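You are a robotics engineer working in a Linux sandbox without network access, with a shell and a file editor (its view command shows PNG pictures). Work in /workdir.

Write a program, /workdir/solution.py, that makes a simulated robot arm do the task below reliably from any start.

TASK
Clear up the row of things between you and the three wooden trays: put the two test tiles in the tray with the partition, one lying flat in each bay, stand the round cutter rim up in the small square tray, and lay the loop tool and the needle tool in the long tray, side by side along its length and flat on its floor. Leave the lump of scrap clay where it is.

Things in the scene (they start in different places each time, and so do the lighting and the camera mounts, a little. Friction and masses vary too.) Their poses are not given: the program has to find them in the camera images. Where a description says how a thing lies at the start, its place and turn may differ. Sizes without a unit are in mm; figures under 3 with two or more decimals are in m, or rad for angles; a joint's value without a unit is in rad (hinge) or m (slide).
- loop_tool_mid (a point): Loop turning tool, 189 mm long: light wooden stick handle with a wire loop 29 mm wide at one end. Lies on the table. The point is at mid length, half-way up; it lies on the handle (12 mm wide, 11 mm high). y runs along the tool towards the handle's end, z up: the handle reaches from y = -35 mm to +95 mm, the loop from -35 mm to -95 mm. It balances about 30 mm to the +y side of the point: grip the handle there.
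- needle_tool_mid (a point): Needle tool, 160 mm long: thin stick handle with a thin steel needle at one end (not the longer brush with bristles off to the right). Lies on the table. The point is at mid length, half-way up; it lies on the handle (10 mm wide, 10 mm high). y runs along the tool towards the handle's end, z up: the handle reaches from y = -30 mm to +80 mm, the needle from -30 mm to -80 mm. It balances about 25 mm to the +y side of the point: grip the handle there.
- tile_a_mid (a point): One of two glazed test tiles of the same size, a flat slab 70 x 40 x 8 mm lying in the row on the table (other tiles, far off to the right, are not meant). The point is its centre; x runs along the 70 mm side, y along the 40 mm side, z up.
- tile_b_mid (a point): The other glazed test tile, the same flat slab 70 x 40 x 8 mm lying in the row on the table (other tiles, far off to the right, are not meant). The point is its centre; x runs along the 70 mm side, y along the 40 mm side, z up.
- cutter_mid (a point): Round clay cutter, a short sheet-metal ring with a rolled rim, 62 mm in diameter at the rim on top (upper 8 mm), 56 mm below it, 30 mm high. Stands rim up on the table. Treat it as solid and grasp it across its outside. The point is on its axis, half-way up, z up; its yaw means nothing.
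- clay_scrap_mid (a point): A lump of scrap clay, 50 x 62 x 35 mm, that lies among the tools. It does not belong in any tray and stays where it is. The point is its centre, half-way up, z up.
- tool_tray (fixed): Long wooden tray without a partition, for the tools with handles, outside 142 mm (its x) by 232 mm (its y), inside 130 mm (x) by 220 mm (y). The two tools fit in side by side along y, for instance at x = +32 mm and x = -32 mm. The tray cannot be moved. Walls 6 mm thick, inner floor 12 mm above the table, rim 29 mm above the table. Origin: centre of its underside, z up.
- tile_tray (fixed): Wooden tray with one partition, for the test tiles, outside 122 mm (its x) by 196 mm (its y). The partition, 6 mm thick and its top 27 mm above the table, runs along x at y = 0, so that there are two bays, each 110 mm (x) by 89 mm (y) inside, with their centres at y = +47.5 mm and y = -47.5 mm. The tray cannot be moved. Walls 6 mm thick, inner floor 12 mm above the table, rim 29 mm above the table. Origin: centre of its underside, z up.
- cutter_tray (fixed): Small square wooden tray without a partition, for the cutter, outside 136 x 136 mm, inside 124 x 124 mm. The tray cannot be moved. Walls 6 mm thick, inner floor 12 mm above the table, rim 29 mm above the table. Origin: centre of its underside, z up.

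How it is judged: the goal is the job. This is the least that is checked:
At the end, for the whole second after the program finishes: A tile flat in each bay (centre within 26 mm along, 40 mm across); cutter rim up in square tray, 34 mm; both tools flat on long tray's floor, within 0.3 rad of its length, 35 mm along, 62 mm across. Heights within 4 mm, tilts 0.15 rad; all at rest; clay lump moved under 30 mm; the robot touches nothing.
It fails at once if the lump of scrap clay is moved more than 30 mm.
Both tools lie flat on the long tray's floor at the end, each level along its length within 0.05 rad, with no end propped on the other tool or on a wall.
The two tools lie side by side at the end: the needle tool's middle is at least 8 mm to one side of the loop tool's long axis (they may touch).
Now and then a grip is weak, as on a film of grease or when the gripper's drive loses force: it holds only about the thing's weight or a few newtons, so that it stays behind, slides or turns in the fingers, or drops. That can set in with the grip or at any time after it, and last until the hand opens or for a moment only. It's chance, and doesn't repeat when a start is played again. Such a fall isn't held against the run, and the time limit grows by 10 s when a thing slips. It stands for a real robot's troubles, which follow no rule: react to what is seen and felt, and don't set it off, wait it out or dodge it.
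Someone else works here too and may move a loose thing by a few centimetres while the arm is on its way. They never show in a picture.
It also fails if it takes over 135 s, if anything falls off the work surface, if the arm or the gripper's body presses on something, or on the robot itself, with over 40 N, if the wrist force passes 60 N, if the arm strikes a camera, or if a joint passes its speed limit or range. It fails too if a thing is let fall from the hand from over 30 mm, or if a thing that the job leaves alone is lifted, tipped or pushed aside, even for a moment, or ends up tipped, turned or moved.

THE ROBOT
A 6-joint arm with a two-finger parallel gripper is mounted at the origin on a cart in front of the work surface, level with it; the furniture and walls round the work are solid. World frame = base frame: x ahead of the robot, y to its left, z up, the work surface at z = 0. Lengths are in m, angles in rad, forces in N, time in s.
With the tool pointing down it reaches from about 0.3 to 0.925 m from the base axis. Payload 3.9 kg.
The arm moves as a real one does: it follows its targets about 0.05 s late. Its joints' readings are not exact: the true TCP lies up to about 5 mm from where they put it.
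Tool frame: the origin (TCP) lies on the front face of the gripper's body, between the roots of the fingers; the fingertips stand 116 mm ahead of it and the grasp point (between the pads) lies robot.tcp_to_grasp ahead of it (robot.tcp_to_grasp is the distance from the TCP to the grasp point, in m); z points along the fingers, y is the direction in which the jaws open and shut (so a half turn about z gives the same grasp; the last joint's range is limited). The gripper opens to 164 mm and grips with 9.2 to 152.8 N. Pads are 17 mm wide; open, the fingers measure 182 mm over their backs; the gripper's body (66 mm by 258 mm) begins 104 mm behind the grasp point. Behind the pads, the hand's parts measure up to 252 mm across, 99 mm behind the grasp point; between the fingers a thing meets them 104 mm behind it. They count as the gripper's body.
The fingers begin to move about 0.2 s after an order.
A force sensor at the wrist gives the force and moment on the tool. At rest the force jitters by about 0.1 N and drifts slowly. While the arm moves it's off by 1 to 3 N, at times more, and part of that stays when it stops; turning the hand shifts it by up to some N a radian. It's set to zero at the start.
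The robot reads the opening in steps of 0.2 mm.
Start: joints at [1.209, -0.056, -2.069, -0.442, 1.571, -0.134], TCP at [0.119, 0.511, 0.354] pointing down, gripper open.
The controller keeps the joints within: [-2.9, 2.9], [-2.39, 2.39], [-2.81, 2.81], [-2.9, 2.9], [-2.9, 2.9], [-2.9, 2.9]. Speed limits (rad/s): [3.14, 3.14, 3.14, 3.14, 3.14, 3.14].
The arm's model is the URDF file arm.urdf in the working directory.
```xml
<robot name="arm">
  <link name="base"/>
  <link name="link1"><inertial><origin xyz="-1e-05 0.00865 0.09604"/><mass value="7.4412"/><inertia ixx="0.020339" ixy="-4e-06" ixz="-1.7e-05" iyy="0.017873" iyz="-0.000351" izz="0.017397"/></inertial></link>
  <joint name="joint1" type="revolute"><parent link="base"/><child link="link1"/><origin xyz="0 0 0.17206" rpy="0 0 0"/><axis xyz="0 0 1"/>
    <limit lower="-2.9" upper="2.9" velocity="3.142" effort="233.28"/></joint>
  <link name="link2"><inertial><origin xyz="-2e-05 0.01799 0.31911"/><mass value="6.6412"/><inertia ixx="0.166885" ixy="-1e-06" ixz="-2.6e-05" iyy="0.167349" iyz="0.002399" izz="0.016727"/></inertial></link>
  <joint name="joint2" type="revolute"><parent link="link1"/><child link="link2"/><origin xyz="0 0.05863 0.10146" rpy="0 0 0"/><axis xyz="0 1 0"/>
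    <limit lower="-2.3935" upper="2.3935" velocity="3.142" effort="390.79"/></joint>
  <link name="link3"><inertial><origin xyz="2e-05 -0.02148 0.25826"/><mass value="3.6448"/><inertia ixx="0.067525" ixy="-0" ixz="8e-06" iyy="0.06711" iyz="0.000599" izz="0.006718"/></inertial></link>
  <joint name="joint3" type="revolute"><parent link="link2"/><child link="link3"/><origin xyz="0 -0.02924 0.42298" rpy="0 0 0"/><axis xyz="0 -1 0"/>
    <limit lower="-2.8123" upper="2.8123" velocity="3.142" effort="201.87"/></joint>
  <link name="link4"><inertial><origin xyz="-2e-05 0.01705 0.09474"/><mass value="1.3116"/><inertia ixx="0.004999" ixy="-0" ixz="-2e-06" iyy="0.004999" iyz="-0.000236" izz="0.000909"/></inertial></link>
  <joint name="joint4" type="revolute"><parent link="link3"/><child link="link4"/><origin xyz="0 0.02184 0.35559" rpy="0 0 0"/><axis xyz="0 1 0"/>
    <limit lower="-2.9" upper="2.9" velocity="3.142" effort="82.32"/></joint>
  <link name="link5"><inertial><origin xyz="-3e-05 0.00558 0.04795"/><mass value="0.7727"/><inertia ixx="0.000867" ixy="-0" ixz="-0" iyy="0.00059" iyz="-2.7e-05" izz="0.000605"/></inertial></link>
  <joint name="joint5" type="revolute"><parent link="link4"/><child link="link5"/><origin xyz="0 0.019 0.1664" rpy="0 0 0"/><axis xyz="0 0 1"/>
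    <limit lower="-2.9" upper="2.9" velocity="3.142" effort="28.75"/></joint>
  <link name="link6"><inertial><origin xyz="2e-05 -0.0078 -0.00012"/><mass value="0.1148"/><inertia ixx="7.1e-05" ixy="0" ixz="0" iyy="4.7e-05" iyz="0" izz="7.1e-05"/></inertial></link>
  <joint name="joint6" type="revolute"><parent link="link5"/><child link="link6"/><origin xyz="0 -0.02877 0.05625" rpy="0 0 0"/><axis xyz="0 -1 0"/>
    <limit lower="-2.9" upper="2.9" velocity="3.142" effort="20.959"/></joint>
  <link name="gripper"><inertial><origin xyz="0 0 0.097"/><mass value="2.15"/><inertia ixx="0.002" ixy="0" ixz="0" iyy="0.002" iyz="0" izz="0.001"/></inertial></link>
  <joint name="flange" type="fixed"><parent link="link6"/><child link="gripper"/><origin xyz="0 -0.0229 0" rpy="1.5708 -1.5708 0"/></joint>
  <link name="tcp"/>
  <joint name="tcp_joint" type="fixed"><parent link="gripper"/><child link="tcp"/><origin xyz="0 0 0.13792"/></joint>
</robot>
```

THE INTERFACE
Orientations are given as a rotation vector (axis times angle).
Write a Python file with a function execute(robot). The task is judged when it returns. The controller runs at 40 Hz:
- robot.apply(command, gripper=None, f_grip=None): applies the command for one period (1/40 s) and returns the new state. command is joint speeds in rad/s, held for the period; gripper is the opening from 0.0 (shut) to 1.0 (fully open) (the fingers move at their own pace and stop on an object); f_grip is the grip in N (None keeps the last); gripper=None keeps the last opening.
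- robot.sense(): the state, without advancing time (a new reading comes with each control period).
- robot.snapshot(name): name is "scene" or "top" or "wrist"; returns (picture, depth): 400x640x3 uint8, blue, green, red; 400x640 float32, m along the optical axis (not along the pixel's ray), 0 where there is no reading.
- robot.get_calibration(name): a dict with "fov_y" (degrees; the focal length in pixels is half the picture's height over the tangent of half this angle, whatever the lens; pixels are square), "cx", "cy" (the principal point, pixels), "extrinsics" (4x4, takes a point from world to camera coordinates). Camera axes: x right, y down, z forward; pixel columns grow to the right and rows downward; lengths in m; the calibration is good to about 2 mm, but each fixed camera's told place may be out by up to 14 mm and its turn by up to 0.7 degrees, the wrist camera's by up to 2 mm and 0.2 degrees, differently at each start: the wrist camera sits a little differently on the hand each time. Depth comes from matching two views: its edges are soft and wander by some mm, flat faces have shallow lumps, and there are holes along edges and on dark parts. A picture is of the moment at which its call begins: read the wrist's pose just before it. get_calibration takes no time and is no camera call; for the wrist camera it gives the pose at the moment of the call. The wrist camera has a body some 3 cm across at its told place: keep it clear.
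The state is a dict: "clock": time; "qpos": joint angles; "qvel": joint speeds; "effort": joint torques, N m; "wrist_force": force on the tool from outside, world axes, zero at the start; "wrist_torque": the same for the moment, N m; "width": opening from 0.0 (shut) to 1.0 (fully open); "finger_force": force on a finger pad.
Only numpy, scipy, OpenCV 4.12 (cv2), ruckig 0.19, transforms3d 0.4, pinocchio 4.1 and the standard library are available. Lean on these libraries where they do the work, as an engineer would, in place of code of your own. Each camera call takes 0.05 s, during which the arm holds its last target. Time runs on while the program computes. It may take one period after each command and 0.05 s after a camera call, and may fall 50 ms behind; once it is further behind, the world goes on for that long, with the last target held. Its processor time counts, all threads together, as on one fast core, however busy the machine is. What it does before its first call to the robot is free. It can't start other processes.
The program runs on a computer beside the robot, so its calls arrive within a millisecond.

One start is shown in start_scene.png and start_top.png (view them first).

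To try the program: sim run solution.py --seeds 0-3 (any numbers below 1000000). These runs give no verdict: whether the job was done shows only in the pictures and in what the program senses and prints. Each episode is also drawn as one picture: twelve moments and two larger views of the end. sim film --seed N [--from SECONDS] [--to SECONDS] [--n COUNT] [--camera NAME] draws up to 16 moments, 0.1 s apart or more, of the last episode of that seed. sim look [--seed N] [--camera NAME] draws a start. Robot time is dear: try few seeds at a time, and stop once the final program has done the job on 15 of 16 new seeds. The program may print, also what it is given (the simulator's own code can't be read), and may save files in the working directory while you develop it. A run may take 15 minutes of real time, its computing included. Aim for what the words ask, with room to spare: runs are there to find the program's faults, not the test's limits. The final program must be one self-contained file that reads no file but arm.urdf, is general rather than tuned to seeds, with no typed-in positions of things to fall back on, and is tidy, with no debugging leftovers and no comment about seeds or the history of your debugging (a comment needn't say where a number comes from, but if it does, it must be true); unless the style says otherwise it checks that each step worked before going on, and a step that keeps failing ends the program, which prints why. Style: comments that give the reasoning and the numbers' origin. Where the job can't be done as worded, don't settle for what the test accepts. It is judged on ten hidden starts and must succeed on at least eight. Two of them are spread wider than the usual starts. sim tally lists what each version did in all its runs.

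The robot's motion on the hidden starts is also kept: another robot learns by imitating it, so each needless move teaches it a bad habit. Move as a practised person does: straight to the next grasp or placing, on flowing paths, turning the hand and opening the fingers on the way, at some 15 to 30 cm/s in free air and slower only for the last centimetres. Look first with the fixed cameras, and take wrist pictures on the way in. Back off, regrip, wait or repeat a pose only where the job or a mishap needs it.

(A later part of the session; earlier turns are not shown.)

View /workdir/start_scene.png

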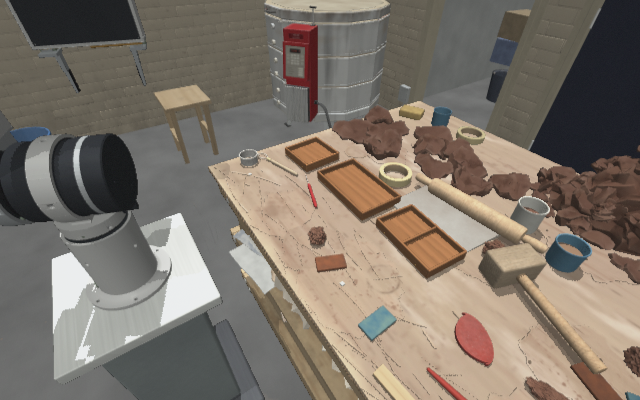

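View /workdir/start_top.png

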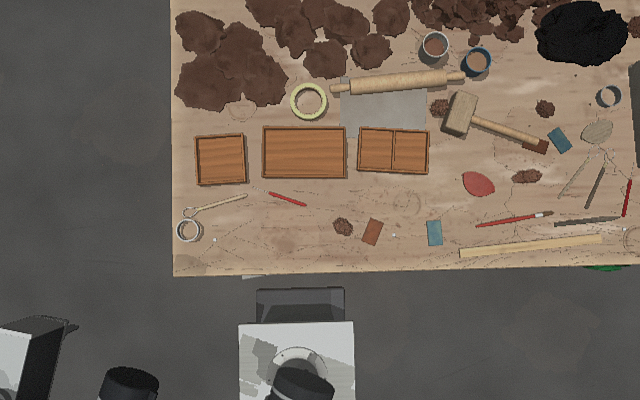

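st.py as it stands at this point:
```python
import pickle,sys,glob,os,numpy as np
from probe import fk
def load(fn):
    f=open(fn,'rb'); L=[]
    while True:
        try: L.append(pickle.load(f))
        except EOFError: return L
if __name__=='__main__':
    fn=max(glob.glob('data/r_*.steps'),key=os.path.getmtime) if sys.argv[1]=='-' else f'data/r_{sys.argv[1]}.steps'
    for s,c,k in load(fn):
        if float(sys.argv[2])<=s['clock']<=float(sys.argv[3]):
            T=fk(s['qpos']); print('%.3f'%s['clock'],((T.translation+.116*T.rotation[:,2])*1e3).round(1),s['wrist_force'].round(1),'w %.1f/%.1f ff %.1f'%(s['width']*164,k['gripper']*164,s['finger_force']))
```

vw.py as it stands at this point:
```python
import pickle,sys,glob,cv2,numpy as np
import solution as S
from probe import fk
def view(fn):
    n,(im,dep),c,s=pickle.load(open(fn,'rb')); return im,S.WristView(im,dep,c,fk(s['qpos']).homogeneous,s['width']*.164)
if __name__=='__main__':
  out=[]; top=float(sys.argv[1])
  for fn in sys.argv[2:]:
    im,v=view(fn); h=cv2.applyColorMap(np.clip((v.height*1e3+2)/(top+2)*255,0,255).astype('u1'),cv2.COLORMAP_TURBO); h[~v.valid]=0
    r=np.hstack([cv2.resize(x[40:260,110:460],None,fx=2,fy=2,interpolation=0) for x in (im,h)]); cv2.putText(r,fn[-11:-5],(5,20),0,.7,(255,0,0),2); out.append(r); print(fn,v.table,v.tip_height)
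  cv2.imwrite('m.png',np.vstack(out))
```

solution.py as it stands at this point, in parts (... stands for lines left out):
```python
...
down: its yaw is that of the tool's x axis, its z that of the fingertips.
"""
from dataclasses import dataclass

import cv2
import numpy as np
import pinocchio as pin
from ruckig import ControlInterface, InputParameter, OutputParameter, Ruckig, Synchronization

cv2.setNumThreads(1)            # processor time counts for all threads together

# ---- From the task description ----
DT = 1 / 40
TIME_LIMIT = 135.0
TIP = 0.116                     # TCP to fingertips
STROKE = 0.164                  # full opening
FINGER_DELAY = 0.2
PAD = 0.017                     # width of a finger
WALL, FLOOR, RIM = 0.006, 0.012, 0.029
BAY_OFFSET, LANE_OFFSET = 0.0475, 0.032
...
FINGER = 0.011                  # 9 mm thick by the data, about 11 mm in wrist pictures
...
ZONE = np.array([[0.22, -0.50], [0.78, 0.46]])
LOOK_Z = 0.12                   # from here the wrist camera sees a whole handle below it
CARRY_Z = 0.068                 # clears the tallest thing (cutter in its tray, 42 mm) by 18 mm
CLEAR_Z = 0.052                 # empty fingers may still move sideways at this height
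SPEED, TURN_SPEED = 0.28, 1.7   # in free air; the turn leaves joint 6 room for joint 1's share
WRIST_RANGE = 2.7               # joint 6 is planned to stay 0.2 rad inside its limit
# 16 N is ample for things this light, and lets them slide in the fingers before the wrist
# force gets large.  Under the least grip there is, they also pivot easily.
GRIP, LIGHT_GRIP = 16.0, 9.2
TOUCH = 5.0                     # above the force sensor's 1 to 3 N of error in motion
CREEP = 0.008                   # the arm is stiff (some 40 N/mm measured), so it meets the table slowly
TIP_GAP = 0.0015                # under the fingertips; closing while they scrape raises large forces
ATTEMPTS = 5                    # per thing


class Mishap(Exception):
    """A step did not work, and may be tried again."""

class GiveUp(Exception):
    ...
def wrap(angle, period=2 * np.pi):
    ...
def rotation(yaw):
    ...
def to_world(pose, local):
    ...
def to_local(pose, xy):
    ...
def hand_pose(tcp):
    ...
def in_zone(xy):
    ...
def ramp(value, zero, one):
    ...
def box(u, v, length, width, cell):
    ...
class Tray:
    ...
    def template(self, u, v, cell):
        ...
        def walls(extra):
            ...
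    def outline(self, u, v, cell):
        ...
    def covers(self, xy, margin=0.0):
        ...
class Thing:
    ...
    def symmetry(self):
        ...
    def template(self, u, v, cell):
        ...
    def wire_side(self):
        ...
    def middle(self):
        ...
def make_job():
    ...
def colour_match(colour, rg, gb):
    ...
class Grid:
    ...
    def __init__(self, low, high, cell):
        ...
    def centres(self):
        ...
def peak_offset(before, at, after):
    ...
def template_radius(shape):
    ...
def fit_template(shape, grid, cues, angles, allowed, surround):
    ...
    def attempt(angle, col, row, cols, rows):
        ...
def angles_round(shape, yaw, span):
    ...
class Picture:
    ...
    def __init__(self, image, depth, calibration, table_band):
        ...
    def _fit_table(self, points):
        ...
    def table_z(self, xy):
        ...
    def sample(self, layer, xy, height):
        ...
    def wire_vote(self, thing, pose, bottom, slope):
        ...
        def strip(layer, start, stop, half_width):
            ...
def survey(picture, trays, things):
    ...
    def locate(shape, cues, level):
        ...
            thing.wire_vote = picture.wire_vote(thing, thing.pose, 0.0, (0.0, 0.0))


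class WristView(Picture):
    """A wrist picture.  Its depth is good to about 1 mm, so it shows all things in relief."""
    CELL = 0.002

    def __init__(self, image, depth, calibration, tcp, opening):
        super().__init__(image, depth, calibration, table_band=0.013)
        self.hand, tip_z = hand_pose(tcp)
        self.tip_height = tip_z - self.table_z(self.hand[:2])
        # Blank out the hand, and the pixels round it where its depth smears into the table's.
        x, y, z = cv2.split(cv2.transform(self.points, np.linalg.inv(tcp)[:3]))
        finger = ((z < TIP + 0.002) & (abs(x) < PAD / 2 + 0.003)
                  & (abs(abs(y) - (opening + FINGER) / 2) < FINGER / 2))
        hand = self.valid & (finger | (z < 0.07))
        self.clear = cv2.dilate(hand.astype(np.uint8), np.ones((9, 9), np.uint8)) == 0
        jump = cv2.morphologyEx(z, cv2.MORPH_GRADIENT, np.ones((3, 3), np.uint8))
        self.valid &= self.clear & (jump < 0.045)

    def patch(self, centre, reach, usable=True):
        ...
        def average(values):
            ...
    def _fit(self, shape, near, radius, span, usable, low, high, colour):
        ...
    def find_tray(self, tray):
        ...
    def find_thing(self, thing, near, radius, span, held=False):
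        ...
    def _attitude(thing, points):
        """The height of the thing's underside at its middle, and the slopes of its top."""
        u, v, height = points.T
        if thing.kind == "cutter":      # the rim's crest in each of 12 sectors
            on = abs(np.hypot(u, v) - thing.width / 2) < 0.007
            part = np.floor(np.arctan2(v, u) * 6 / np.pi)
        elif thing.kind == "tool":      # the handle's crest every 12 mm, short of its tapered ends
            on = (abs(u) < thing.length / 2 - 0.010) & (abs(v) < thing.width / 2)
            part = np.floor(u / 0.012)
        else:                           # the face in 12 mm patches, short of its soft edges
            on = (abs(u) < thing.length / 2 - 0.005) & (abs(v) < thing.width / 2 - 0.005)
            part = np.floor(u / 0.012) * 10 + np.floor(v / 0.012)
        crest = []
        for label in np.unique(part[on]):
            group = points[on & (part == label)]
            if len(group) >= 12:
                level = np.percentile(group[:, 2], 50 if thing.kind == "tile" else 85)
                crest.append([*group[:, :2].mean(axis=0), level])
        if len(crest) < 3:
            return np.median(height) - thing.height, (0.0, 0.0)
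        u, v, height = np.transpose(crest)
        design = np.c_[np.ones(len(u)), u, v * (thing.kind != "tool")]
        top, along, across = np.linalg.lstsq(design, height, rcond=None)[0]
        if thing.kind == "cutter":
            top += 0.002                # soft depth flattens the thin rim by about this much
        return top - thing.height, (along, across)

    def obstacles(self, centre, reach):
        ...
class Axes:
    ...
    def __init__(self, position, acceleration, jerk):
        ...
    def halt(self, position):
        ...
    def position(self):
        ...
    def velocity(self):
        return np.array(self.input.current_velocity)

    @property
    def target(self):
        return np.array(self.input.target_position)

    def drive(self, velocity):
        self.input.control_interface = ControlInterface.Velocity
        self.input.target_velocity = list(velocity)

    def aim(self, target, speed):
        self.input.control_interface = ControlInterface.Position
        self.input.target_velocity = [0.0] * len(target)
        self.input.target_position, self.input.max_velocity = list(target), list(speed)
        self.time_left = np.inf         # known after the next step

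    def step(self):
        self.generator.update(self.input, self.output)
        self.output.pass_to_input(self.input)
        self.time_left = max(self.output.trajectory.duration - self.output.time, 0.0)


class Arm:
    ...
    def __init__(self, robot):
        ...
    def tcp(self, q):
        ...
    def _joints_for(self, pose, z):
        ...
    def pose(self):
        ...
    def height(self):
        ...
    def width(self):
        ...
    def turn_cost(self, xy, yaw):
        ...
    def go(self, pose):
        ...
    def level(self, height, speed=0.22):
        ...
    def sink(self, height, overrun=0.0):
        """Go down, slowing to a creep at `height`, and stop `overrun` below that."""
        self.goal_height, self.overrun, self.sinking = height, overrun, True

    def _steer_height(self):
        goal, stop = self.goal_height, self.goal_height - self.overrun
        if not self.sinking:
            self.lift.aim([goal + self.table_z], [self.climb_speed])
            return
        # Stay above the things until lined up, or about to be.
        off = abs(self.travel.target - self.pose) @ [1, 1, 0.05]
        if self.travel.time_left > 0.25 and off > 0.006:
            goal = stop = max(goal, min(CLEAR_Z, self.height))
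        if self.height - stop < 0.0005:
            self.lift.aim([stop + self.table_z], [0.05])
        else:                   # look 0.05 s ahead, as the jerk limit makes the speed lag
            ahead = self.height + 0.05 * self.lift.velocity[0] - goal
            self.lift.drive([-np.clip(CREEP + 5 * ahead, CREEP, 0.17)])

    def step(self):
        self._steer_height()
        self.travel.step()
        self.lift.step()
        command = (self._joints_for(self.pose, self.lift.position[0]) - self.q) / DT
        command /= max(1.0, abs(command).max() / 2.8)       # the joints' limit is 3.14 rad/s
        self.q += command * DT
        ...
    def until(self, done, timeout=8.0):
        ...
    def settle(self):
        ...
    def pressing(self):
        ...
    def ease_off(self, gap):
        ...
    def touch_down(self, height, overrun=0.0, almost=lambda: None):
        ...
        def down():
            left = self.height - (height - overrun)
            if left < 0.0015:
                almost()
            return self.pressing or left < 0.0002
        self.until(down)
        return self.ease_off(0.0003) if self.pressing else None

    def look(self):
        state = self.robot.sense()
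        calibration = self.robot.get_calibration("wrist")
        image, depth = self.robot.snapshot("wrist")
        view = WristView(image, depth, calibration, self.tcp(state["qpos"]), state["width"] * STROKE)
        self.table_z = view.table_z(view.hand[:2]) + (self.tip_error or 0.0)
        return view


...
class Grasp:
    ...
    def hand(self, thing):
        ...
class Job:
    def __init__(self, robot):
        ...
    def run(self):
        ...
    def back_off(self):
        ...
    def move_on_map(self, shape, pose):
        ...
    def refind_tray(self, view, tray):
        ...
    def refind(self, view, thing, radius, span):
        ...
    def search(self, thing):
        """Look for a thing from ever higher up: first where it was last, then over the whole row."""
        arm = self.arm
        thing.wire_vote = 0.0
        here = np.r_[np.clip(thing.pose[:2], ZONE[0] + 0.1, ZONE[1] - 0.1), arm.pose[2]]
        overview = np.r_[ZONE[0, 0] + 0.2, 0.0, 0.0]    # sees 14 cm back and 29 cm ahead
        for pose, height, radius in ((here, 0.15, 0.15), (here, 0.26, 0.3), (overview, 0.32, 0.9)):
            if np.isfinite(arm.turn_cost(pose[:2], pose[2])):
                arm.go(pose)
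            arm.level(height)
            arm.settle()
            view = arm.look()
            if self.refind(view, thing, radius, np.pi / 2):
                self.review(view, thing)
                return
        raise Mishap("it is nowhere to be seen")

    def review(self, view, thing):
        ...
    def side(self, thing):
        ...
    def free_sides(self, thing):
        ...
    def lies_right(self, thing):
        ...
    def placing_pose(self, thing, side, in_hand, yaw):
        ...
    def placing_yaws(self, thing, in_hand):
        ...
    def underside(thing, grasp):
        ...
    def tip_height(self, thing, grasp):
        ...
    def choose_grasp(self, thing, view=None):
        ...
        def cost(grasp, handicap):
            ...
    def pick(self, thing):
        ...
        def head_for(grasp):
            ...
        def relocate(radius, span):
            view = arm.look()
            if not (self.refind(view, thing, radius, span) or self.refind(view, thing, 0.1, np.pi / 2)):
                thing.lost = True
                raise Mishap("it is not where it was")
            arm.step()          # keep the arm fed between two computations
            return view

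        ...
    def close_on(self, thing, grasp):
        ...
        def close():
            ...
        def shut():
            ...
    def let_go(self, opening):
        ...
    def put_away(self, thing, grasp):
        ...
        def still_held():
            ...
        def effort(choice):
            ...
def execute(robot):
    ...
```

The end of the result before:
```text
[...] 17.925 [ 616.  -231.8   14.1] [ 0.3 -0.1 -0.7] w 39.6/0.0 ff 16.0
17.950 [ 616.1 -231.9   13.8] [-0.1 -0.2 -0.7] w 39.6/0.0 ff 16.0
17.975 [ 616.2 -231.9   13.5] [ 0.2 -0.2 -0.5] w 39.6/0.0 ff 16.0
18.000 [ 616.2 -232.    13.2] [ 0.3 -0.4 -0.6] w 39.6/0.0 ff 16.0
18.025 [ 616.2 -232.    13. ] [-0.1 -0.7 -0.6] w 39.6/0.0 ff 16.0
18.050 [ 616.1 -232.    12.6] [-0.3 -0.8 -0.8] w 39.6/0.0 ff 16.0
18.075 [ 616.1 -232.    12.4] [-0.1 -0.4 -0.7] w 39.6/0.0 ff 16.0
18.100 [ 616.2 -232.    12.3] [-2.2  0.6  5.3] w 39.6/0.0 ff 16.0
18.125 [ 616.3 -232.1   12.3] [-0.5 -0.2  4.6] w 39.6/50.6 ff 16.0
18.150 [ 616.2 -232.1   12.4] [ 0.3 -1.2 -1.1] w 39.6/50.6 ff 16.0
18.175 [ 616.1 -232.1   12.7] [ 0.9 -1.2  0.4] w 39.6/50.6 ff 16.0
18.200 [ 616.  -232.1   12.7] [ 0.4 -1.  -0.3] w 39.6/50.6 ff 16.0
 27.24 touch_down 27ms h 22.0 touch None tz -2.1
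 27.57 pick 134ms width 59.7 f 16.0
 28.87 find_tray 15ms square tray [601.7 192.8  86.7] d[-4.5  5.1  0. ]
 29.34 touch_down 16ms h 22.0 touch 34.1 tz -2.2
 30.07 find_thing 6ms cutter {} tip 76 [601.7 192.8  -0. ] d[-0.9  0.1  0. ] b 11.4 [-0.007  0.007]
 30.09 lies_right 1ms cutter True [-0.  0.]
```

```bash
cd /workdir; python3 vw.py 110 data/r_4217955841665_028.8*.view data/r_4217958190787_011.[12]*.view data/r_4217955890745_023.[45]*.view; python3 st.py 4217955841665 27.3 29 | awk 'NR%2'; grep -B4 "touch 16.9" data/r_4217955841665.txt; grep -B4 -E "touch 1[45]\." data/r_4217958190787.txt
```

View /workdir/m.png

```text
data/r_4217955841665_028.82.view [-0.0085562  -0.00556191  0.00272536] 0.07769950502279173
data/r_4217958190787_011.20.view [-0.00926865 -0.00571503  0.00529612] 0.07525477459363504
data/r_4217955890745_023.48.view [-0.00783865 -0.00596325  0.00147559] 0.07865231000548852
27.317 [425.3 100.6  20.4] [0.5 0.1 0.2] w 79.9/0.0 ff 0.0
27.367 [425.3 100.6  20.3] [0.5 0.5 0.6] w 76.7/0.0 ff 0.0
27.417 [425.3 100.5  20.3] [0.4 0.2 0.7] w 70.7/0.0 ff 0.0
27.467 [425.3 100.5  20.3] [0.4 0.2 0.7] w 64.0/0.0 ff 0.0
27.517 [425.3 100.5  20.3] [0.3 0.2 0.7] w 60.0/0.0 ff 16.0
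27.567 [425.3 100.4  20.3] [0.4 0.2 0.5] w 59.7/0.0 ff 16.0
27.617 [425.3 100.4  20.3] [0.5 0.2 0.5] w 59.7/0.0 ff 16.0
27.667 [425.3 100.4  20.4] [ 0.9  0.3 -0.6] w 59.7/0.0 ff 16.0
27.717 [424.5 100.3  21.3] [ 0.7 -0.3 -2.3] w 59.7/0.0 ff 16.0
27.767 [423.6 100.2  24.1] [-0.6 -0.1 -2.8] w 59.7/0.0 ff 16.0
27.817 [423.3 100.2  29.6] [ 0.2 -0.5 -1.4] w 59.7/0.0 ff 16.0
27.867 [423.4 100.2  37.4] [-0.1 -0.7 -0.4] w 59.7/0.0 ff 16.0
27.917 [423.6 100.2  46.3] [ 0.4 -0.2  0.3] w 59.7/0.0 ff 16.0
27.967 [424.1 100.3  55.3] [-0.6 -0.4  0.2] w 59.7/0.0 ff 16.0
28.017 [425.4 101.1  63.3] [-1.7 -1.5  1.2] w 59.7/0.0 ff 16.0
28.067 [428.3 103.5  69.3] [-2.7 -0.6  1.6] w 59.7/0.0 ff 16.0
28.117 [433.2 107.4  72.9] [-2.3 -0.5  0.9] w 59.7/0.0 ff 16.0
28.167 [440.3 112.   74.6] [-2.3  0.5  0.2] w 59.7/0.0 ff 16.0
28.217 [449.5 116.9  74.9] [-2.1  0.6  0. ] w 59.7/0.0 ff 16.0
28.267 [460.4 121.8  74.7] [-0.5  0.1 -0.3] w 59.7/0.0 ff 16.0
28.317 [472.5 126.6  74.6] [ 0.2 -2.   0.7] w 59.7/0.0 ff 16.0
28.367 [485.2 131.5  74.5] [ 0.7 -1.2 -0.4] w 59.7/0.0 ff 16.0
28.417 [497.9 136.3  74.4] [1.2 0.4 0.6] w 59.7/0.0 ff 16.0
28.467 [510.5 141.2  74.4] [-0.   0.6  0.2] w 59.7/0.0 ff 16.0
28.517 [523.1 146.   74.4] [-0.4 -0.2 -1.1] w 59.7/0.0 ff 16.0
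28.567 [535.8 150.9  74.4] [ 0.   0.8 -0.3] w 59.7/0.0 ff 16.0
28.617 [548.4 155.7  74.3] [-0.3  1.1 -0.1] w 59.7/0.0 ff 16.0
28.667 [561.  160.6  74.4] [ 0.2 -1.5  1.1] w 59.7/0.0 ff 16.0
28.717 [573.  165.4  74.4] [ 1.  -1.6  0.3] w 59.7/0.0 ff 16.0
28.767 [583.8 170.3  74.4] [ 2.   0.5 -0. ] w 59.7/0.0 ff 16.0
28.817 [592.6 175.1  74.4] [ 3.   1.2 -1.2] w 59.7/0.0 ff 16.0
28.917 [599.8 180.4  74.3] [-1.9 -1.5 -0.2] w 59.7/0.0 ff 16.0
28.967 [603.  183.5  74.1] [ 0.6  1.1 -0.2] w 59.7/0.0 ff 16.0
 21.37 pick 145ms width 10.7 f 16.0
 23.44 find_tray 16ms long tray [629.4 -40.1   2.1] d[-0.2  0.5  0.7]
 23.47 find_thing 5ms loop tool {'held': True} tip 70 [654.8 -74.4  88.9] d[-1.5 -1.1  0. ] b 62.1 [0.031 0.   ]
 23.47 wire_vote 1ms 0.50 (had 2.00)
 24.07 touch_down 20ms h 13.5 touch 16.9 tz -2.1
 15.20 touch_down 34ms h 1.5 touch None tz -1.8
 15.50 pick 173ms width 39.6 f 16.0
 17.27 find_tray 17ms tile tray [ 616.4 -279.3    1.4] d[-1.9 -2.7 -0.7]
 17.30 find_thing 5ms brown tile {'held': True} tip 67 [ 6.051e+02 -2.188e+02  1.000e-01] d[-0.1 -0.9  0. ] b 65.9 [ 0.002 -0.006]
 18.10 touch_down 30ms h 13.5 touch 14.9 tz -2.6
--
 27.20 touch_down 30ms h 1.5 touch None tz -1.6
 27.50 pick 151ms width 39.6 f 16.0
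 29.07 find_tray 16ms tile tray [ 614.4 -277.8    1.4] d[-2.   1.5  0. ]
 29.10 find_thing 5ms blue tile {'held': True} tip 67 [ 607.3 -315.7    4.7] d[0.8 0.6 0. ] b 65.6 [0.008 0.007]
 29.90 touch_down 30ms h 13.5 touch 15.0 tz -2.4
```

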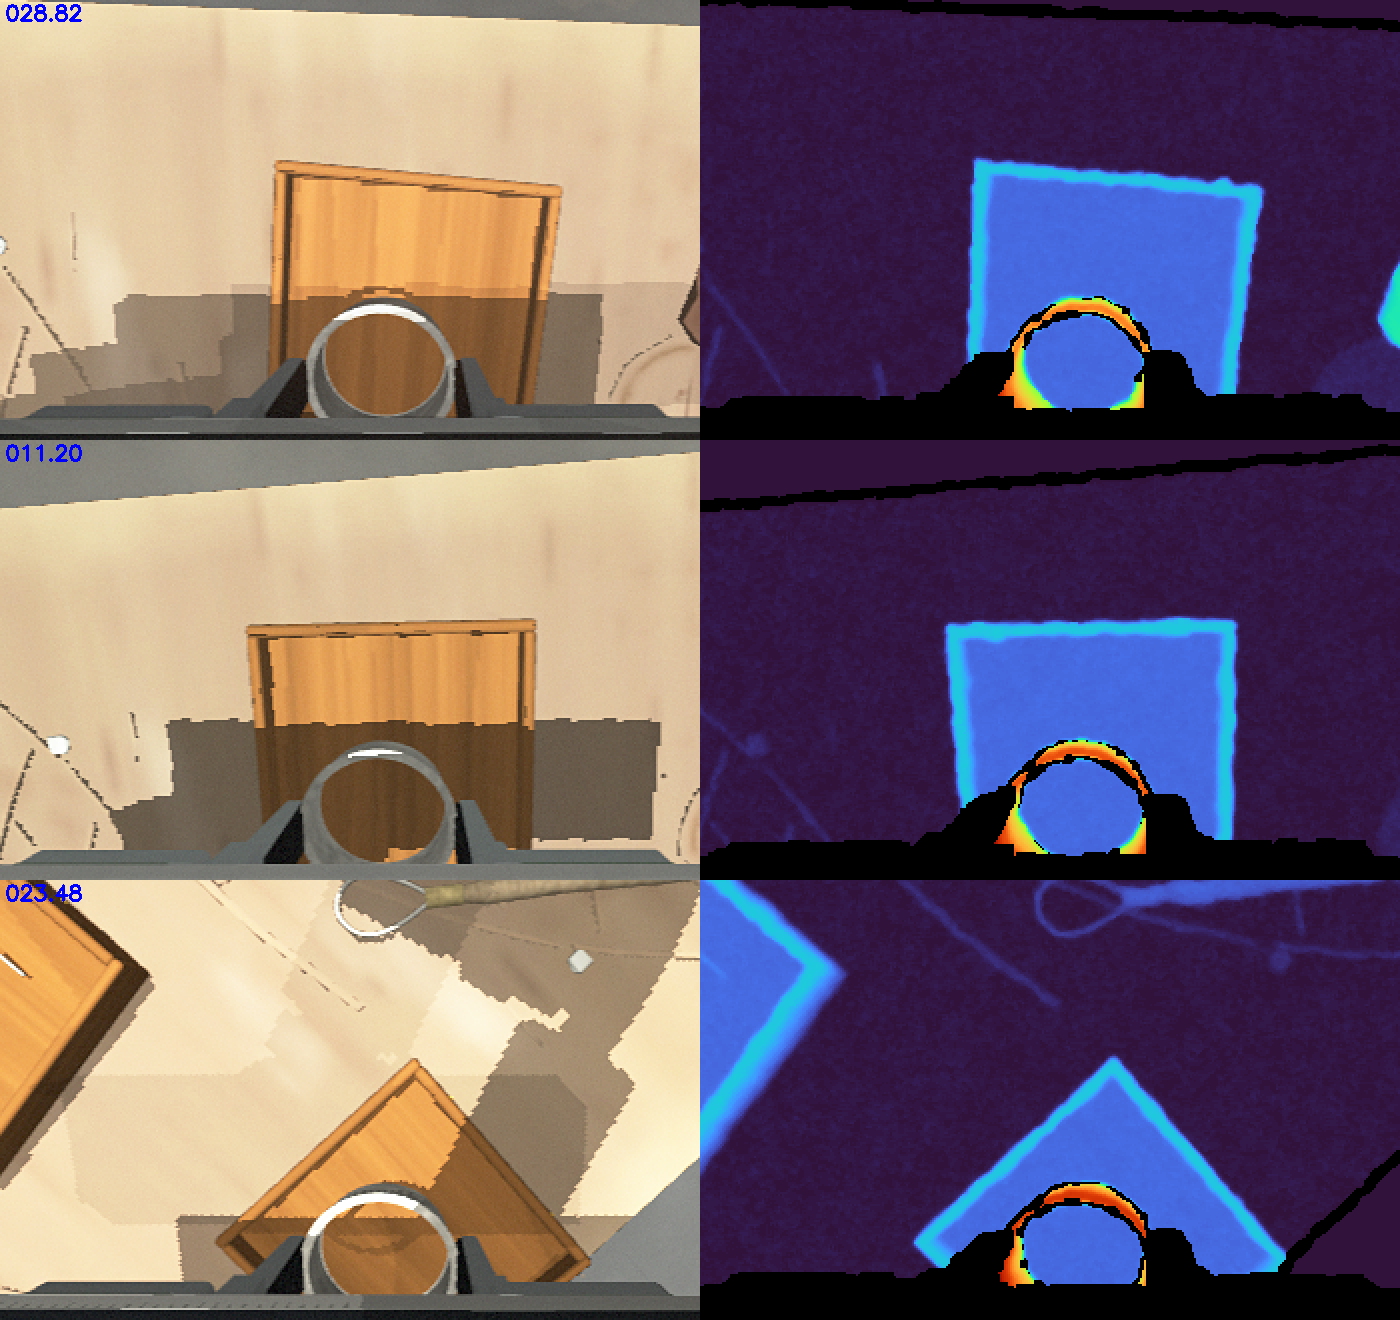

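```bash
cd /workdir; for f in data/r_4[12]*.txt; do echo $f; grep -E "find_thing.*\{\} tip (7[7-9]|8[0-9]) .* b -?[0-9]\.|cutter \{\}|touch_down" $f | cut -c1-130 | grep -v "h 13.5 touch None"; done
```

```text
data/r_4108174579434.txt
  2.33 find_thing 15ms needle tool {} tip 77 [363.8 245.8 -35.1] d[-3.   2.9  0. ] b -0.4 [0.006 0.   ]
  3.36 touch_down 51ms h 2.5 touch 1.5 tz -3.7
  7.91 find_thing 13ms blue tile {} tip 79 [449.1  91.4  31.5] d[0.5 0.3 0. ] b -0.0 [ 0.    -0.003]
  8.78 touch_down 37ms h 1.5 touch None tz -2.2
 13.48 find_thing 4ms cutter {} tip 120 [ 431.6 -136.6    0. ] d[-5.1  3.1  0. ] b -3.6 [-0.038 -0.01 ]
 13.83 find_thing 8ms cutter {} tip 79 [ 432.1 -137.3    0. ] d[ 0.5 -0.6  0. ] b -2.5 [-0.017  0.004]
 14.63 touch_down 32ms h 10.0 touch None tz -2.1
 17.13 touch_down 35ms h 22.0 touch None tz -2.3
 17.78 find_thing 6ms cutter {} tip 46 [628.9 -42.   -0. ] d[ 0.6 -0.5  0. ] b 8.7 [0.11  0.004]
 19.11 find_thing 19ms loop tool {} tip 79 [455.  -14.   27.9] d[-0.4  0.7  0. ] b -0.8 [0.006 0.   ]
 19.96 touch_down 37ms h 1.5 touch None tz -2.2
 26.36 find_thing 15ms brown tile {} tip 79 [ 467.1 -434.   -14.3] d[0.4 0.5 0. ] b -0.2 [-0.002  0.001]
 27.21 touch_down 38ms h 1.5 touch None tz -2.1
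data/r_4217955841665.txt
  2.84 find_thing 16ms needle tool {} tip 77 [473.5 154.1 -56.6] d[ 0.6 -1.2  0. ] b -0.6 [-0.016  0.   ]
  3.99 touch_down 42ms h 2.5 touch 1.1 tz -3.3
  8.49 find_thing 12ms blue tile {} tip 78 [475.2  12.1 -58. ] d[0.3 0.2 0. ] b -0.2 [-0.004  0.006]
  9.34 touch_down 33ms h 1.5 touch None tz -2.0
 14.64 find_thing 14ms brown tile {} tip 78 [ 463.7 -114.8   80.9] d[0.3 0.1 0. ] b -0.2 [ 0.    -0.001]
 15.49 touch_down 30ms h 1.5 touch None tz -2.1
 20.22 find_thing 14ms loop tool {} tip 78 [ 496.1 -445.2   17.2] d[-0.7  0.4  0. ] b -1.0 [-0.006  0.   ]
 21.07 touch_down 29ms h 1.5 touch None tz -2.1
 24.07 touch_down 20ms h 13.5 touch 16.9 tz -2.1
 26.17 find_thing 8ms cutter {} tip 120 [423.6 100.8   0. ] d[-7.2 -0.3  0. ] b -1.8 [-0.013 -0.006]
 26.52 find_thing 8ms cutter {} tip 79 [424.7 100.4   0. ] d[ 1.  -0.5  0. ] b 10.8 [-0.789 -0.032]
 27.24 touch_down 27ms h 22.0 touch None tz -2.1
 29.34 touch_down 16ms h 22.0 touch 34.1 tz -2.2
 30.07 find_thing 6ms cutter {} tip 76 [601.7 192.8  -0. ] d[-0.9  0.1  0. ] b 11.4 [-0.007  0.007]
data/r_4217955890745.txt
  2.18 find_thing 10ms brown tile {} tip 78 [351.9 292.3  -7.9] d[0.6 0.3 0. ] b -0.0 [-0.003 -0.003]
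  3.18 touch_down 31ms h 2.5 touch 2.1 tz -4.1
  9.23 find_thing 15ms needle tool {} tip 79 [ 440.4 -230.5   -4.3] d[-1.1  0.3 -0.7] b -0.6 [0.009 0.   ]
 10.08 touch_down 30ms h 1.5 touch None tz -1.8
 14.66 find_thing 14ms blue tile {} tip 79 [470.2 -79.5  54.4] d[-0.2 -0.3  0. ] b -0.5 [0.001 0.001]
 15.51 touch_down 32ms h 1.5 touch None tz -1.7
 20.71 find_thing 7ms cutter {} tip 121 [443.7  62.6   0. ] d[-1.4  2.3  0. ] b -2.1 [0.034 0.034]
 21.06 find_thing 8ms cutter {} tip 79 [444.6  62.5   0. ] d[ 0.8 -0.2  0. ] b -0.1 [0.02  0.004]
 21.86 touch_down 28ms h 10.0 touch None tz -2.0
 24.33 touch_down 28ms h 22.0 touch None tz -2.1
 25.11 find_thing 7ms cutter {} tip 75 [544.  252.4  14.3] d[-1.5 -0.1  0. ] b 14.0 [-0.001 -0.305]
 25.28 find_thing 5ms cutter {} tip 101 [543.9 252.5  14.3] d[-0.2  0.1  0. ] b 11.1 [ 0.019 -0.003]
 25.88 find_thing 5ms cutter {} tip 79 [544.2 252.1  14.3] d[ 0.3 -0.4  0. ] b 11.2 [-0.006 -0.005]
 26.48 touch_down 22ms h 22.0 touch None tz -2.1
 28.13 touch_down 34ms h 22.0 touch None tz -2.1
 28.91 find_thing 6ms cutter {} tip 75 [544.2 251.2  14.3] d[-1.4 -0.6  0. ] b 13.9 [ 0.141 -0.233]
 29.08 find_thing 5ms cutter {} tip 101 [543.9 251.4  14.3] d[-0.3  0.1  0. ] b 11.2 [0.025 0.009]
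 29.66 find_thing 8ms cutter {} tip 82 [544.1 251.6  14.3] d[0.1 0.2 0. ] b 11.5 [0.006 0.001]
 30.38 touch_down 19ms h 22.0 touch None tz -2.1
 32.03 touch_down 37ms h 22.0 touch None tz -2.0
 32.81 find_thing 6ms cutter {} tip 75 [544.7 251.6  14.3] d[-0.9 -0.4  0. ] b 13.9 [ 0.128 -0.218]
 32.98 find_thing 5ms cutter {} tip 101 [544.4 251.8  14.3] d[-0.2  0.2  0. ] b 11.3 [0.018 0.009]
 33.56 find_thing 9ms cutter {} tip 82 [544.5 251.8  14.3] d[0.1 0.  0. ] b 11.7 [ 0.015 -0.003]
 34.28 touch_down 26ms h 22.0 touch None tz -2.1
 35.93 touch_down 36ms h 22.0 touch None tz -2.1
 36.71 find_thing 5ms cutter {} tip 75 [544.4 252.3  14.3] d[-1.2  0.   0. ] b 10.5 [-0.058 -0.045]
 38.41 find_thing 16ms loop tool {} tip 79 [364.2 187.6 -40.1] d[0.8 0.6 0. ] b -0.9 [-0.006  0.   ]
 39.26 touch_down 30ms h 1.5 touch None tz -2.0
data/r_4217958190787.txt
  2.33 find_thing 14ms loop tool {} tip 79 [385.3 285.8  25.8] d[-4.  -1.4  0. ] b -0.9 [-0.001  0.   ]
  3.77 touch_down 58ms h 2.5 touch -1.4 tz -0.9
  8.30 find_thing 9ms cutter {} tip 117 [467.7 -41.8   0. ] d[-3.8 -1.3  0. ] b 8.2 [-0.608  0.138]
  8.65 find_thing 6ms cutter {} tip 76 [468.6 -41.7   0. ] d[0.9 0.1 0. ] b 5.1 [-0.401  0.059]
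  9.40 touch_down 29ms h 15.1 touch None tz -2.3
 11.80 touch_down 23ms h 22.0 touch 27.4 tz -2.3
 12.55 find_thing 5ms cutter {} tip 72 [564.5 199.    0. ] d[0.  0.6 0. ] b 11.6 [-0.011 -0.005]
 15.20 touch_down 34ms h 1.5 touch None tz -1.8
 18.10 touch_down 30ms h 13.5 touch 14.9 tz -2.6
 21.18 touch_down 29ms h 1.5 touch None tz -1.8
 27.20 touch_down 30ms h 1.5 touch None tz -1.6
 29.90 touch_down 30ms h 13.5 touch 15.0 tz -2.4
data/r_4218036656803.txt
  2.59 find_thing 19ms loop tool {} tip 79 [448.3 262.  -54.4] d[ 2.2 -1.7  0. ] b -1.0 [0.007 0.   ]
  3.94 touch_down 46ms h 2.5 touch -0.6 tz -1.4
```

```bash
cd /workdir; grep -E "tile \{\}" data/r_4217958190787.txt | cut -c1-130; cat > t6.py <<'E'
import vw,glob,cv2,numpy as np,pickle
out=[]
for g in ('data/r_4217955841665_026.4*','data/r_4217958190787_008.2*','data/r_4217958190787_008.6*'):
    fn=glob.glob(g)[0]; im,v=vw.view(fn); dep=pickle.load(open(fn,'rb'))[1][1]
    h=cv2.applyColorMap(np.clip((v.height*1e3+2)/260*255,0,255).astype('u1'),cv2.COLORMAP_TURBO); h[dep==0]=0; h2=h.copy(); h2[~v.valid]=0
    out.append(np.hstack([cv2.resize(x[170:275,210:390],None,fx=3,fy=3,interpolation=0) for x in (im,h,h2)]))
cv2.imwrite('m.png',np.vstack(out))
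E
python3 t6.py
```

View /workdir/m.png

```text
 14.03 find_thing 12ms brown tile {} tip 117 [424.4  47.9 -20.8] d[-2.  -1.2 -1.4] b -0.5 [-0.002 -0.003]
 14.38 find_thing 14ms brown tile {} tip 75 [425.3  47.6 -20.1] d[ 0.9 -0.3  0.7] b -0.5 [0.001 0.004]
 18.90 find_thing 11ms brown tile {} tip 70 [ 614.8 -232.4    1.4] d[-1.4 -0.4  0. ] b 11.9 [-0.002 -0.004]
 25.90 find_thing 9ms blue tile {} tip 117 [ 373.9 -201.1   58.7] d[-16.4  24.1   0. ] b -1.0 [ 0.001 -0.003]
 26.30 find_thing 13ms blue tile {} tip 69 [ 374.1 -201.3   59.4] d[ 0.2 -0.2  0.7] b -0.9 [-0.001 -0.004]
 30.70 find_thing 12ms blue tile {} tip 71 [ 615.9 -324.7   -0. ] d[-0.6  0.9 -1.4] b 11.9 [ 0.004 -0.001]
 30.73 find_thing 11ms brown tile {} tip 71 [ 610.4 -230.8    2.1] d[-4.3  1.6  0.7] b 11.9 [-0.     0.002]
```

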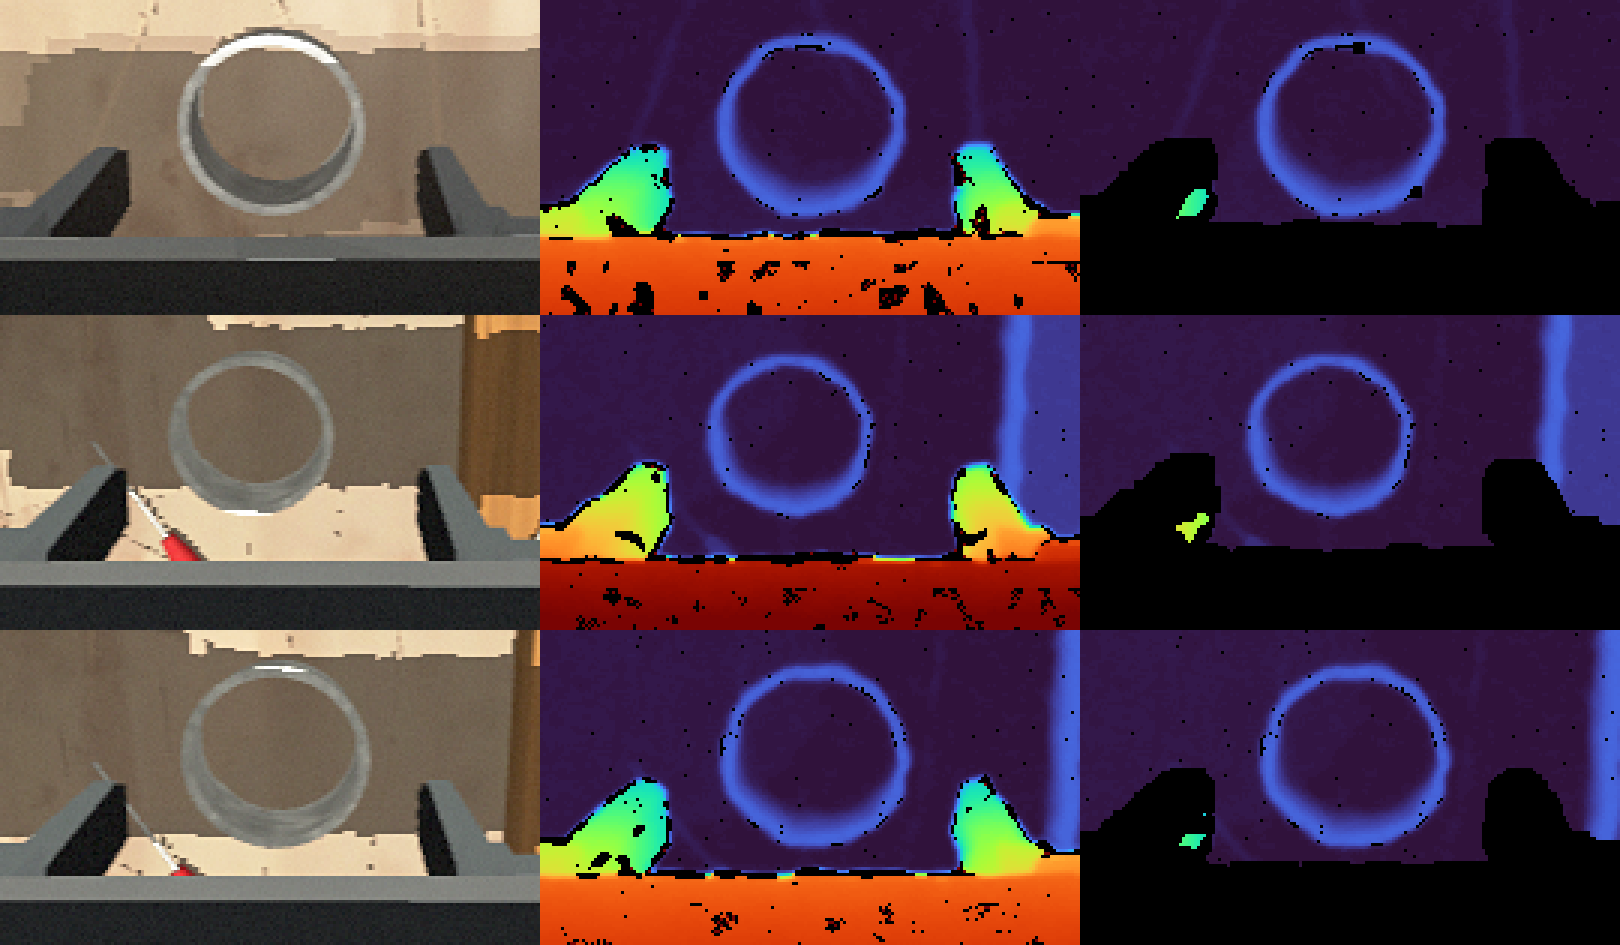

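```bash
cd /workdir; python3 - <<'E'
s=open('solution.py').read()
def rep(a,b):
    global s
    assert s.count(a)==1,a
    s=s.replace(a,b)
rep("from ruckig import ControlInterface, InputParameter,","from ruckig import InputParameter,")
a=s.index('    def drive(self'); b=s.index('        self.input.target_position, self.input.max_velocity')
s=s[:a]+"    def aim(self, target, speed):\n"+s[b:]
a=s.index('        if self.height - stop < 0.0005'); b=s.index('    def step(self):\n        self._steer')
s=s[:a]+'''        # Aiming only part of the way ahead draws the braking out, and can never overshoot.
        # The least lead, 0.3 mm, is about the braking distance at a creep.
        lead = max(0.35 * (self.height - goal), 0.0003)
        self.lift.aim([max(self.height - lead, stop) + self.table_z], [0.17])

'''+s[b:]
rep("CREEP = 0.008                   # the arm is stiff (some 40 N/mm measured), so it meets the table slowly\n","")
rep('''"""Go down, slowing to a creep at `height`, and stop `overrun` below that."""''','''"""Go down, slowing to a creep at `height`, and stop `overrun` below that.

        The arm is stiff (some 40 N/mm measured), so it must meet the table at about 1 cm/s."""''')
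rep("TIP_GAP = 0.0015 ","TIP_GAP = 0.0018 ")
rep("def __init__(self, image, depth, calibration, tcp, opening):","def __init__(self, image, depth, calibration, tcp, held_width=None):")
a=s.index('        finger = ((z < TIP'); b=s.index('        self.clear = cv2.dilate')
s=s[:a]+'''        hand = self.valid & (z < TIP + 0.004)
        if held_width is not None:      # keep what is between and beyond the pads
            hand &= (z < 0.07) | ((abs(x) < PAD / 2 + 0.004) & (abs(y) > held_width / 2 - 0.002))
'''+s[b:]
rep('''    def look(self):''','''    def look(self, holding=False):''')
rep('''self.tcp(state["qpos"]), state["width"] * STROKE)''','''self.tcp(state["qpos"]),
                         self.width if holding else None)''')
rep('''        view = arm.look()
        if not self.refind_tray''','''        view = arm.look(holding=True)
        if not self.refind_tray''')
rep('''        top, along, across = np.linalg.lstsq(design, height, rcond=None)[0]
''','''        while True:                     # drop the worst sample while any is over 3 mm out
            top, along, across = fit = np.linalg.lstsq(design, height, rcond=None)[0]
            error = abs(height - design @ fit)
            if error.max() < 0.003 or len(height) <= 4:
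                break
            design, height = (np.delete(a, error.argmax(), axis=0) for a in (design, height))
''')
open('solution.py','w').write(s)
E
sed -i "s/,s\['width'\]\*.164)/)/" vw.py t2.py t5.py
python3 - <<'E'
import numpy as np, solution as S, vw, glob
class R:
    q=np.array([1.209,-0.056,-2.069,-0.442,1.571,-0.134])
    def sense(s): return dict(qpos=s.q,wrist_force=np.zeros(3),width=1,clock=0)
    def apply(s,c,**k): s.q=s.q+c/40; return s.sense()
for h0,g,ov,d in ((.12,.0018,0,0),(.068,.0138,0,.0),(.068,.0138,0,.03),(.12,.0025,.0055,0)):
    a=S.Arm(R()); a.level(h0); a.settle(); a.go(a.pose+[d,0,0]); a.sink(g,ov)
    for i in range(80):
        a.step(); print('%.1f/%.0f'%(a.height*1e3,a.lift.velocity[0]*1e3),end=' ')
        if a.height<g-ov+1e-4: break
    print('\n',i/40)
for g,p in (('data/r_4217955841665_026.4*',(.424,.1)),('data/r_4217958190787_008.[26]*',(.468,-.04)),('data/r_4217955890745_0[23][582].[08]*',(.544,.252))):
  for fn in glob.glob(g): print(vw.view(fn)[1].find_thing(S.make_job()[1][2],np.r_[p,0],.05,0))
E
```

```text
120.0/-3 119.8/-10 119.4/-23 118.7/-40 117.4/-62 115.5/-88 113.0/-111 110.0/-131 106.5/-147 102.7/-159 98.6/-167 94.4/-170 90.1/-170 85.9/-170 81.6/-170 77.4/-170 73.1/-168 69.0/-166 64.9/-162 60.9/-157 57.0/-152 53.3/-146 49.7/-140 46.3/-134 43.0/-128 39.9/-122 36.9/-115 34.1/-109 31.5/-103 29.0/-97 26.6/-91 24.4/-85 22.4/-80 20.4/-74 18.7/-69 17.0/-64 15.4/-60 14.0/-55 12.7/-51 11.5/-47 10.4/-43 9.3/-39 8.4/-35 7.6/-32 6.8/-29 6.1/-26 5.5/-23 5.0/-21 4.5/-18 4.1/-16 3.7/-14 3.4/-12 3.1/-10 2.8/-9 2.6/-7 2.5/-6 2.3/-6 2.1/-6 2.0/-6 1.9/-4 
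 1.475
68.0/-3 67.8/-10 67.4/-23 66.7/-40 65.4/-60 63.7/-76 61.6/-88 59.3/-97 56.8/-102 54.2/-105 51.6/-106 48.9/-105 46.3/-102 43.8/-99 41.4/-95 39.1/-90 36.9/-85 34.8/-80 32.9/-75 31.1/-70 29.4/-65 27.8/-61 26.3/-56 25.0/-52 23.8/-47 22.6/-44 21.6/-40 20.6/-36 19.8/-33 19.0/-30 18.3/-27 17.7/-24 17.1/-21 16.6/-19 16.1/-17 15.8/-14 15.4/-13 15.1/-11 14.9/-9 14.7/-8 14.5/-7 14.3/-6 14.2/-6 14.0/-6 13.9/-5 
 1.1
68.0/-3 67.8/-10 67.4/-22 66.7/-34 65.8/-41 64.7/-45 63.6/-46 62.4/-45 61.3/-43 60.2/-41 59.3/-38 58.4/-34 57.5/-32 56.7/-35 55.7/-43 54.5/-56 52.9/-70 51.0/-80 49.0/-86 46.8/-90 44.5/-91 42.2/-90 40.0/-88 37.8/-85 35.8/-81 33.8/-77 31.9/-72 30.2/-67 28.6/-63 27.1/-58 25.7/-54 24.4/-50 23.2/-45 22.1/-42 21.1/-38 20.2/-34 19.4/-31 18.6/-28 18.0/-25 17.4/-23 16.8/-20 16.4/-18 16.0/-15 15.6/-13 15.3/-12 15.0/-10 14.8/-8 14.6/-7 14.4/-6 14.3/-6 14.1/-6 13.9/-6 13.8/-3 
 1.3
120.0/-3 119.8/-10 119.4/-23 118.7/-40 117.4/-62 115.5/-88 113.0/-111 110.0/-131 106.5/-146 102.7/-158 98.6/-167 94.4/-170 90.2/-170 85.9/-170 81.7/-170 77.4/-170 73.2/-168 69.0/-165 64.9/-161 61.0/-156 57.1/-151 53.4/-145 49.8/-139 46.4/-133 43.2/-127 40.1/-121 37.2/-114 34.4/-108 31.8/-102 29.3/-96 27.0/-90 24.8/-84 22.8/-79 20.9/-73 19.1/-68 17.4/-63 15.9/-59 14.5/-54 13.2/-50 12.0/-46 10.9/-42 9.9/-38 9.0/-35 8.1/-32 7.4/-28 6.7/-26 6.1/-23 5.6/-20 5.1/-18 4.7/-16 4.3/-14 4.0/-12 3.7/-10 3.5/-9 3.3/-7 3.1/-6 3.0/-6 2.8/-6 2.7/-6 2.5/-6 2.4/-6 2.2/-6 2.0/-6 1.9/-6 1.7/-6 1.6/-6 1.4/-6 1.3/-6 1.1/-6 0.9/-6 0.8/-6 0.6/-6 0.5/-6 0.3/-6 0.2/-6 -0.0/-6 -0.2/-6 -0.3/-6 -0.5/-6 -0.6/-6 
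 1.975
(array([0.42445982, 0.10041431, 0.        ]), np.float64(-0.0005713477238312586), (np.float64(-0.0011888941719619371), np.float64(-0.02159720199583946)))
(array([ 0.46861504, -0.04171012,  0.        ]), np.float64(-0.000523911923691861), (np.float64(-0.007438526128087205), np.float64(-0.014644804730675798)))
(array([ 0.46780685, -0.04176237,  0.        ]), np.float64(-0.001363737685939441), (np.float64(-0.001440257665521744), np.float64(-0.015574345995784996)))
(array([0.54414125, 0.25218677, 0.        ]), np.float64(0.011308513924385089), (np.float64(-0.0006648059845462953), np.float64(-0.006034197693999653)))
(array([0.54873183, 0.25213374, 0.        ]), np.float64(0.011745116664429636), (np.float64(-0.004383966175603188), np.float64(0.010488216939198549)))
(array([0.54394067, 0.25240488, 0.        ]), np.float64(0.011433352911365435), (np.float64(-0.021567551559954743), np.float64(-0.014389812726768302)))
(array([0.54434293, 0.25125623, 0.        ]), np.float64(0.01130267901866474), (np.float64(-0.008973366576871342), np.float64(-0.019575049933059637)))
None
```

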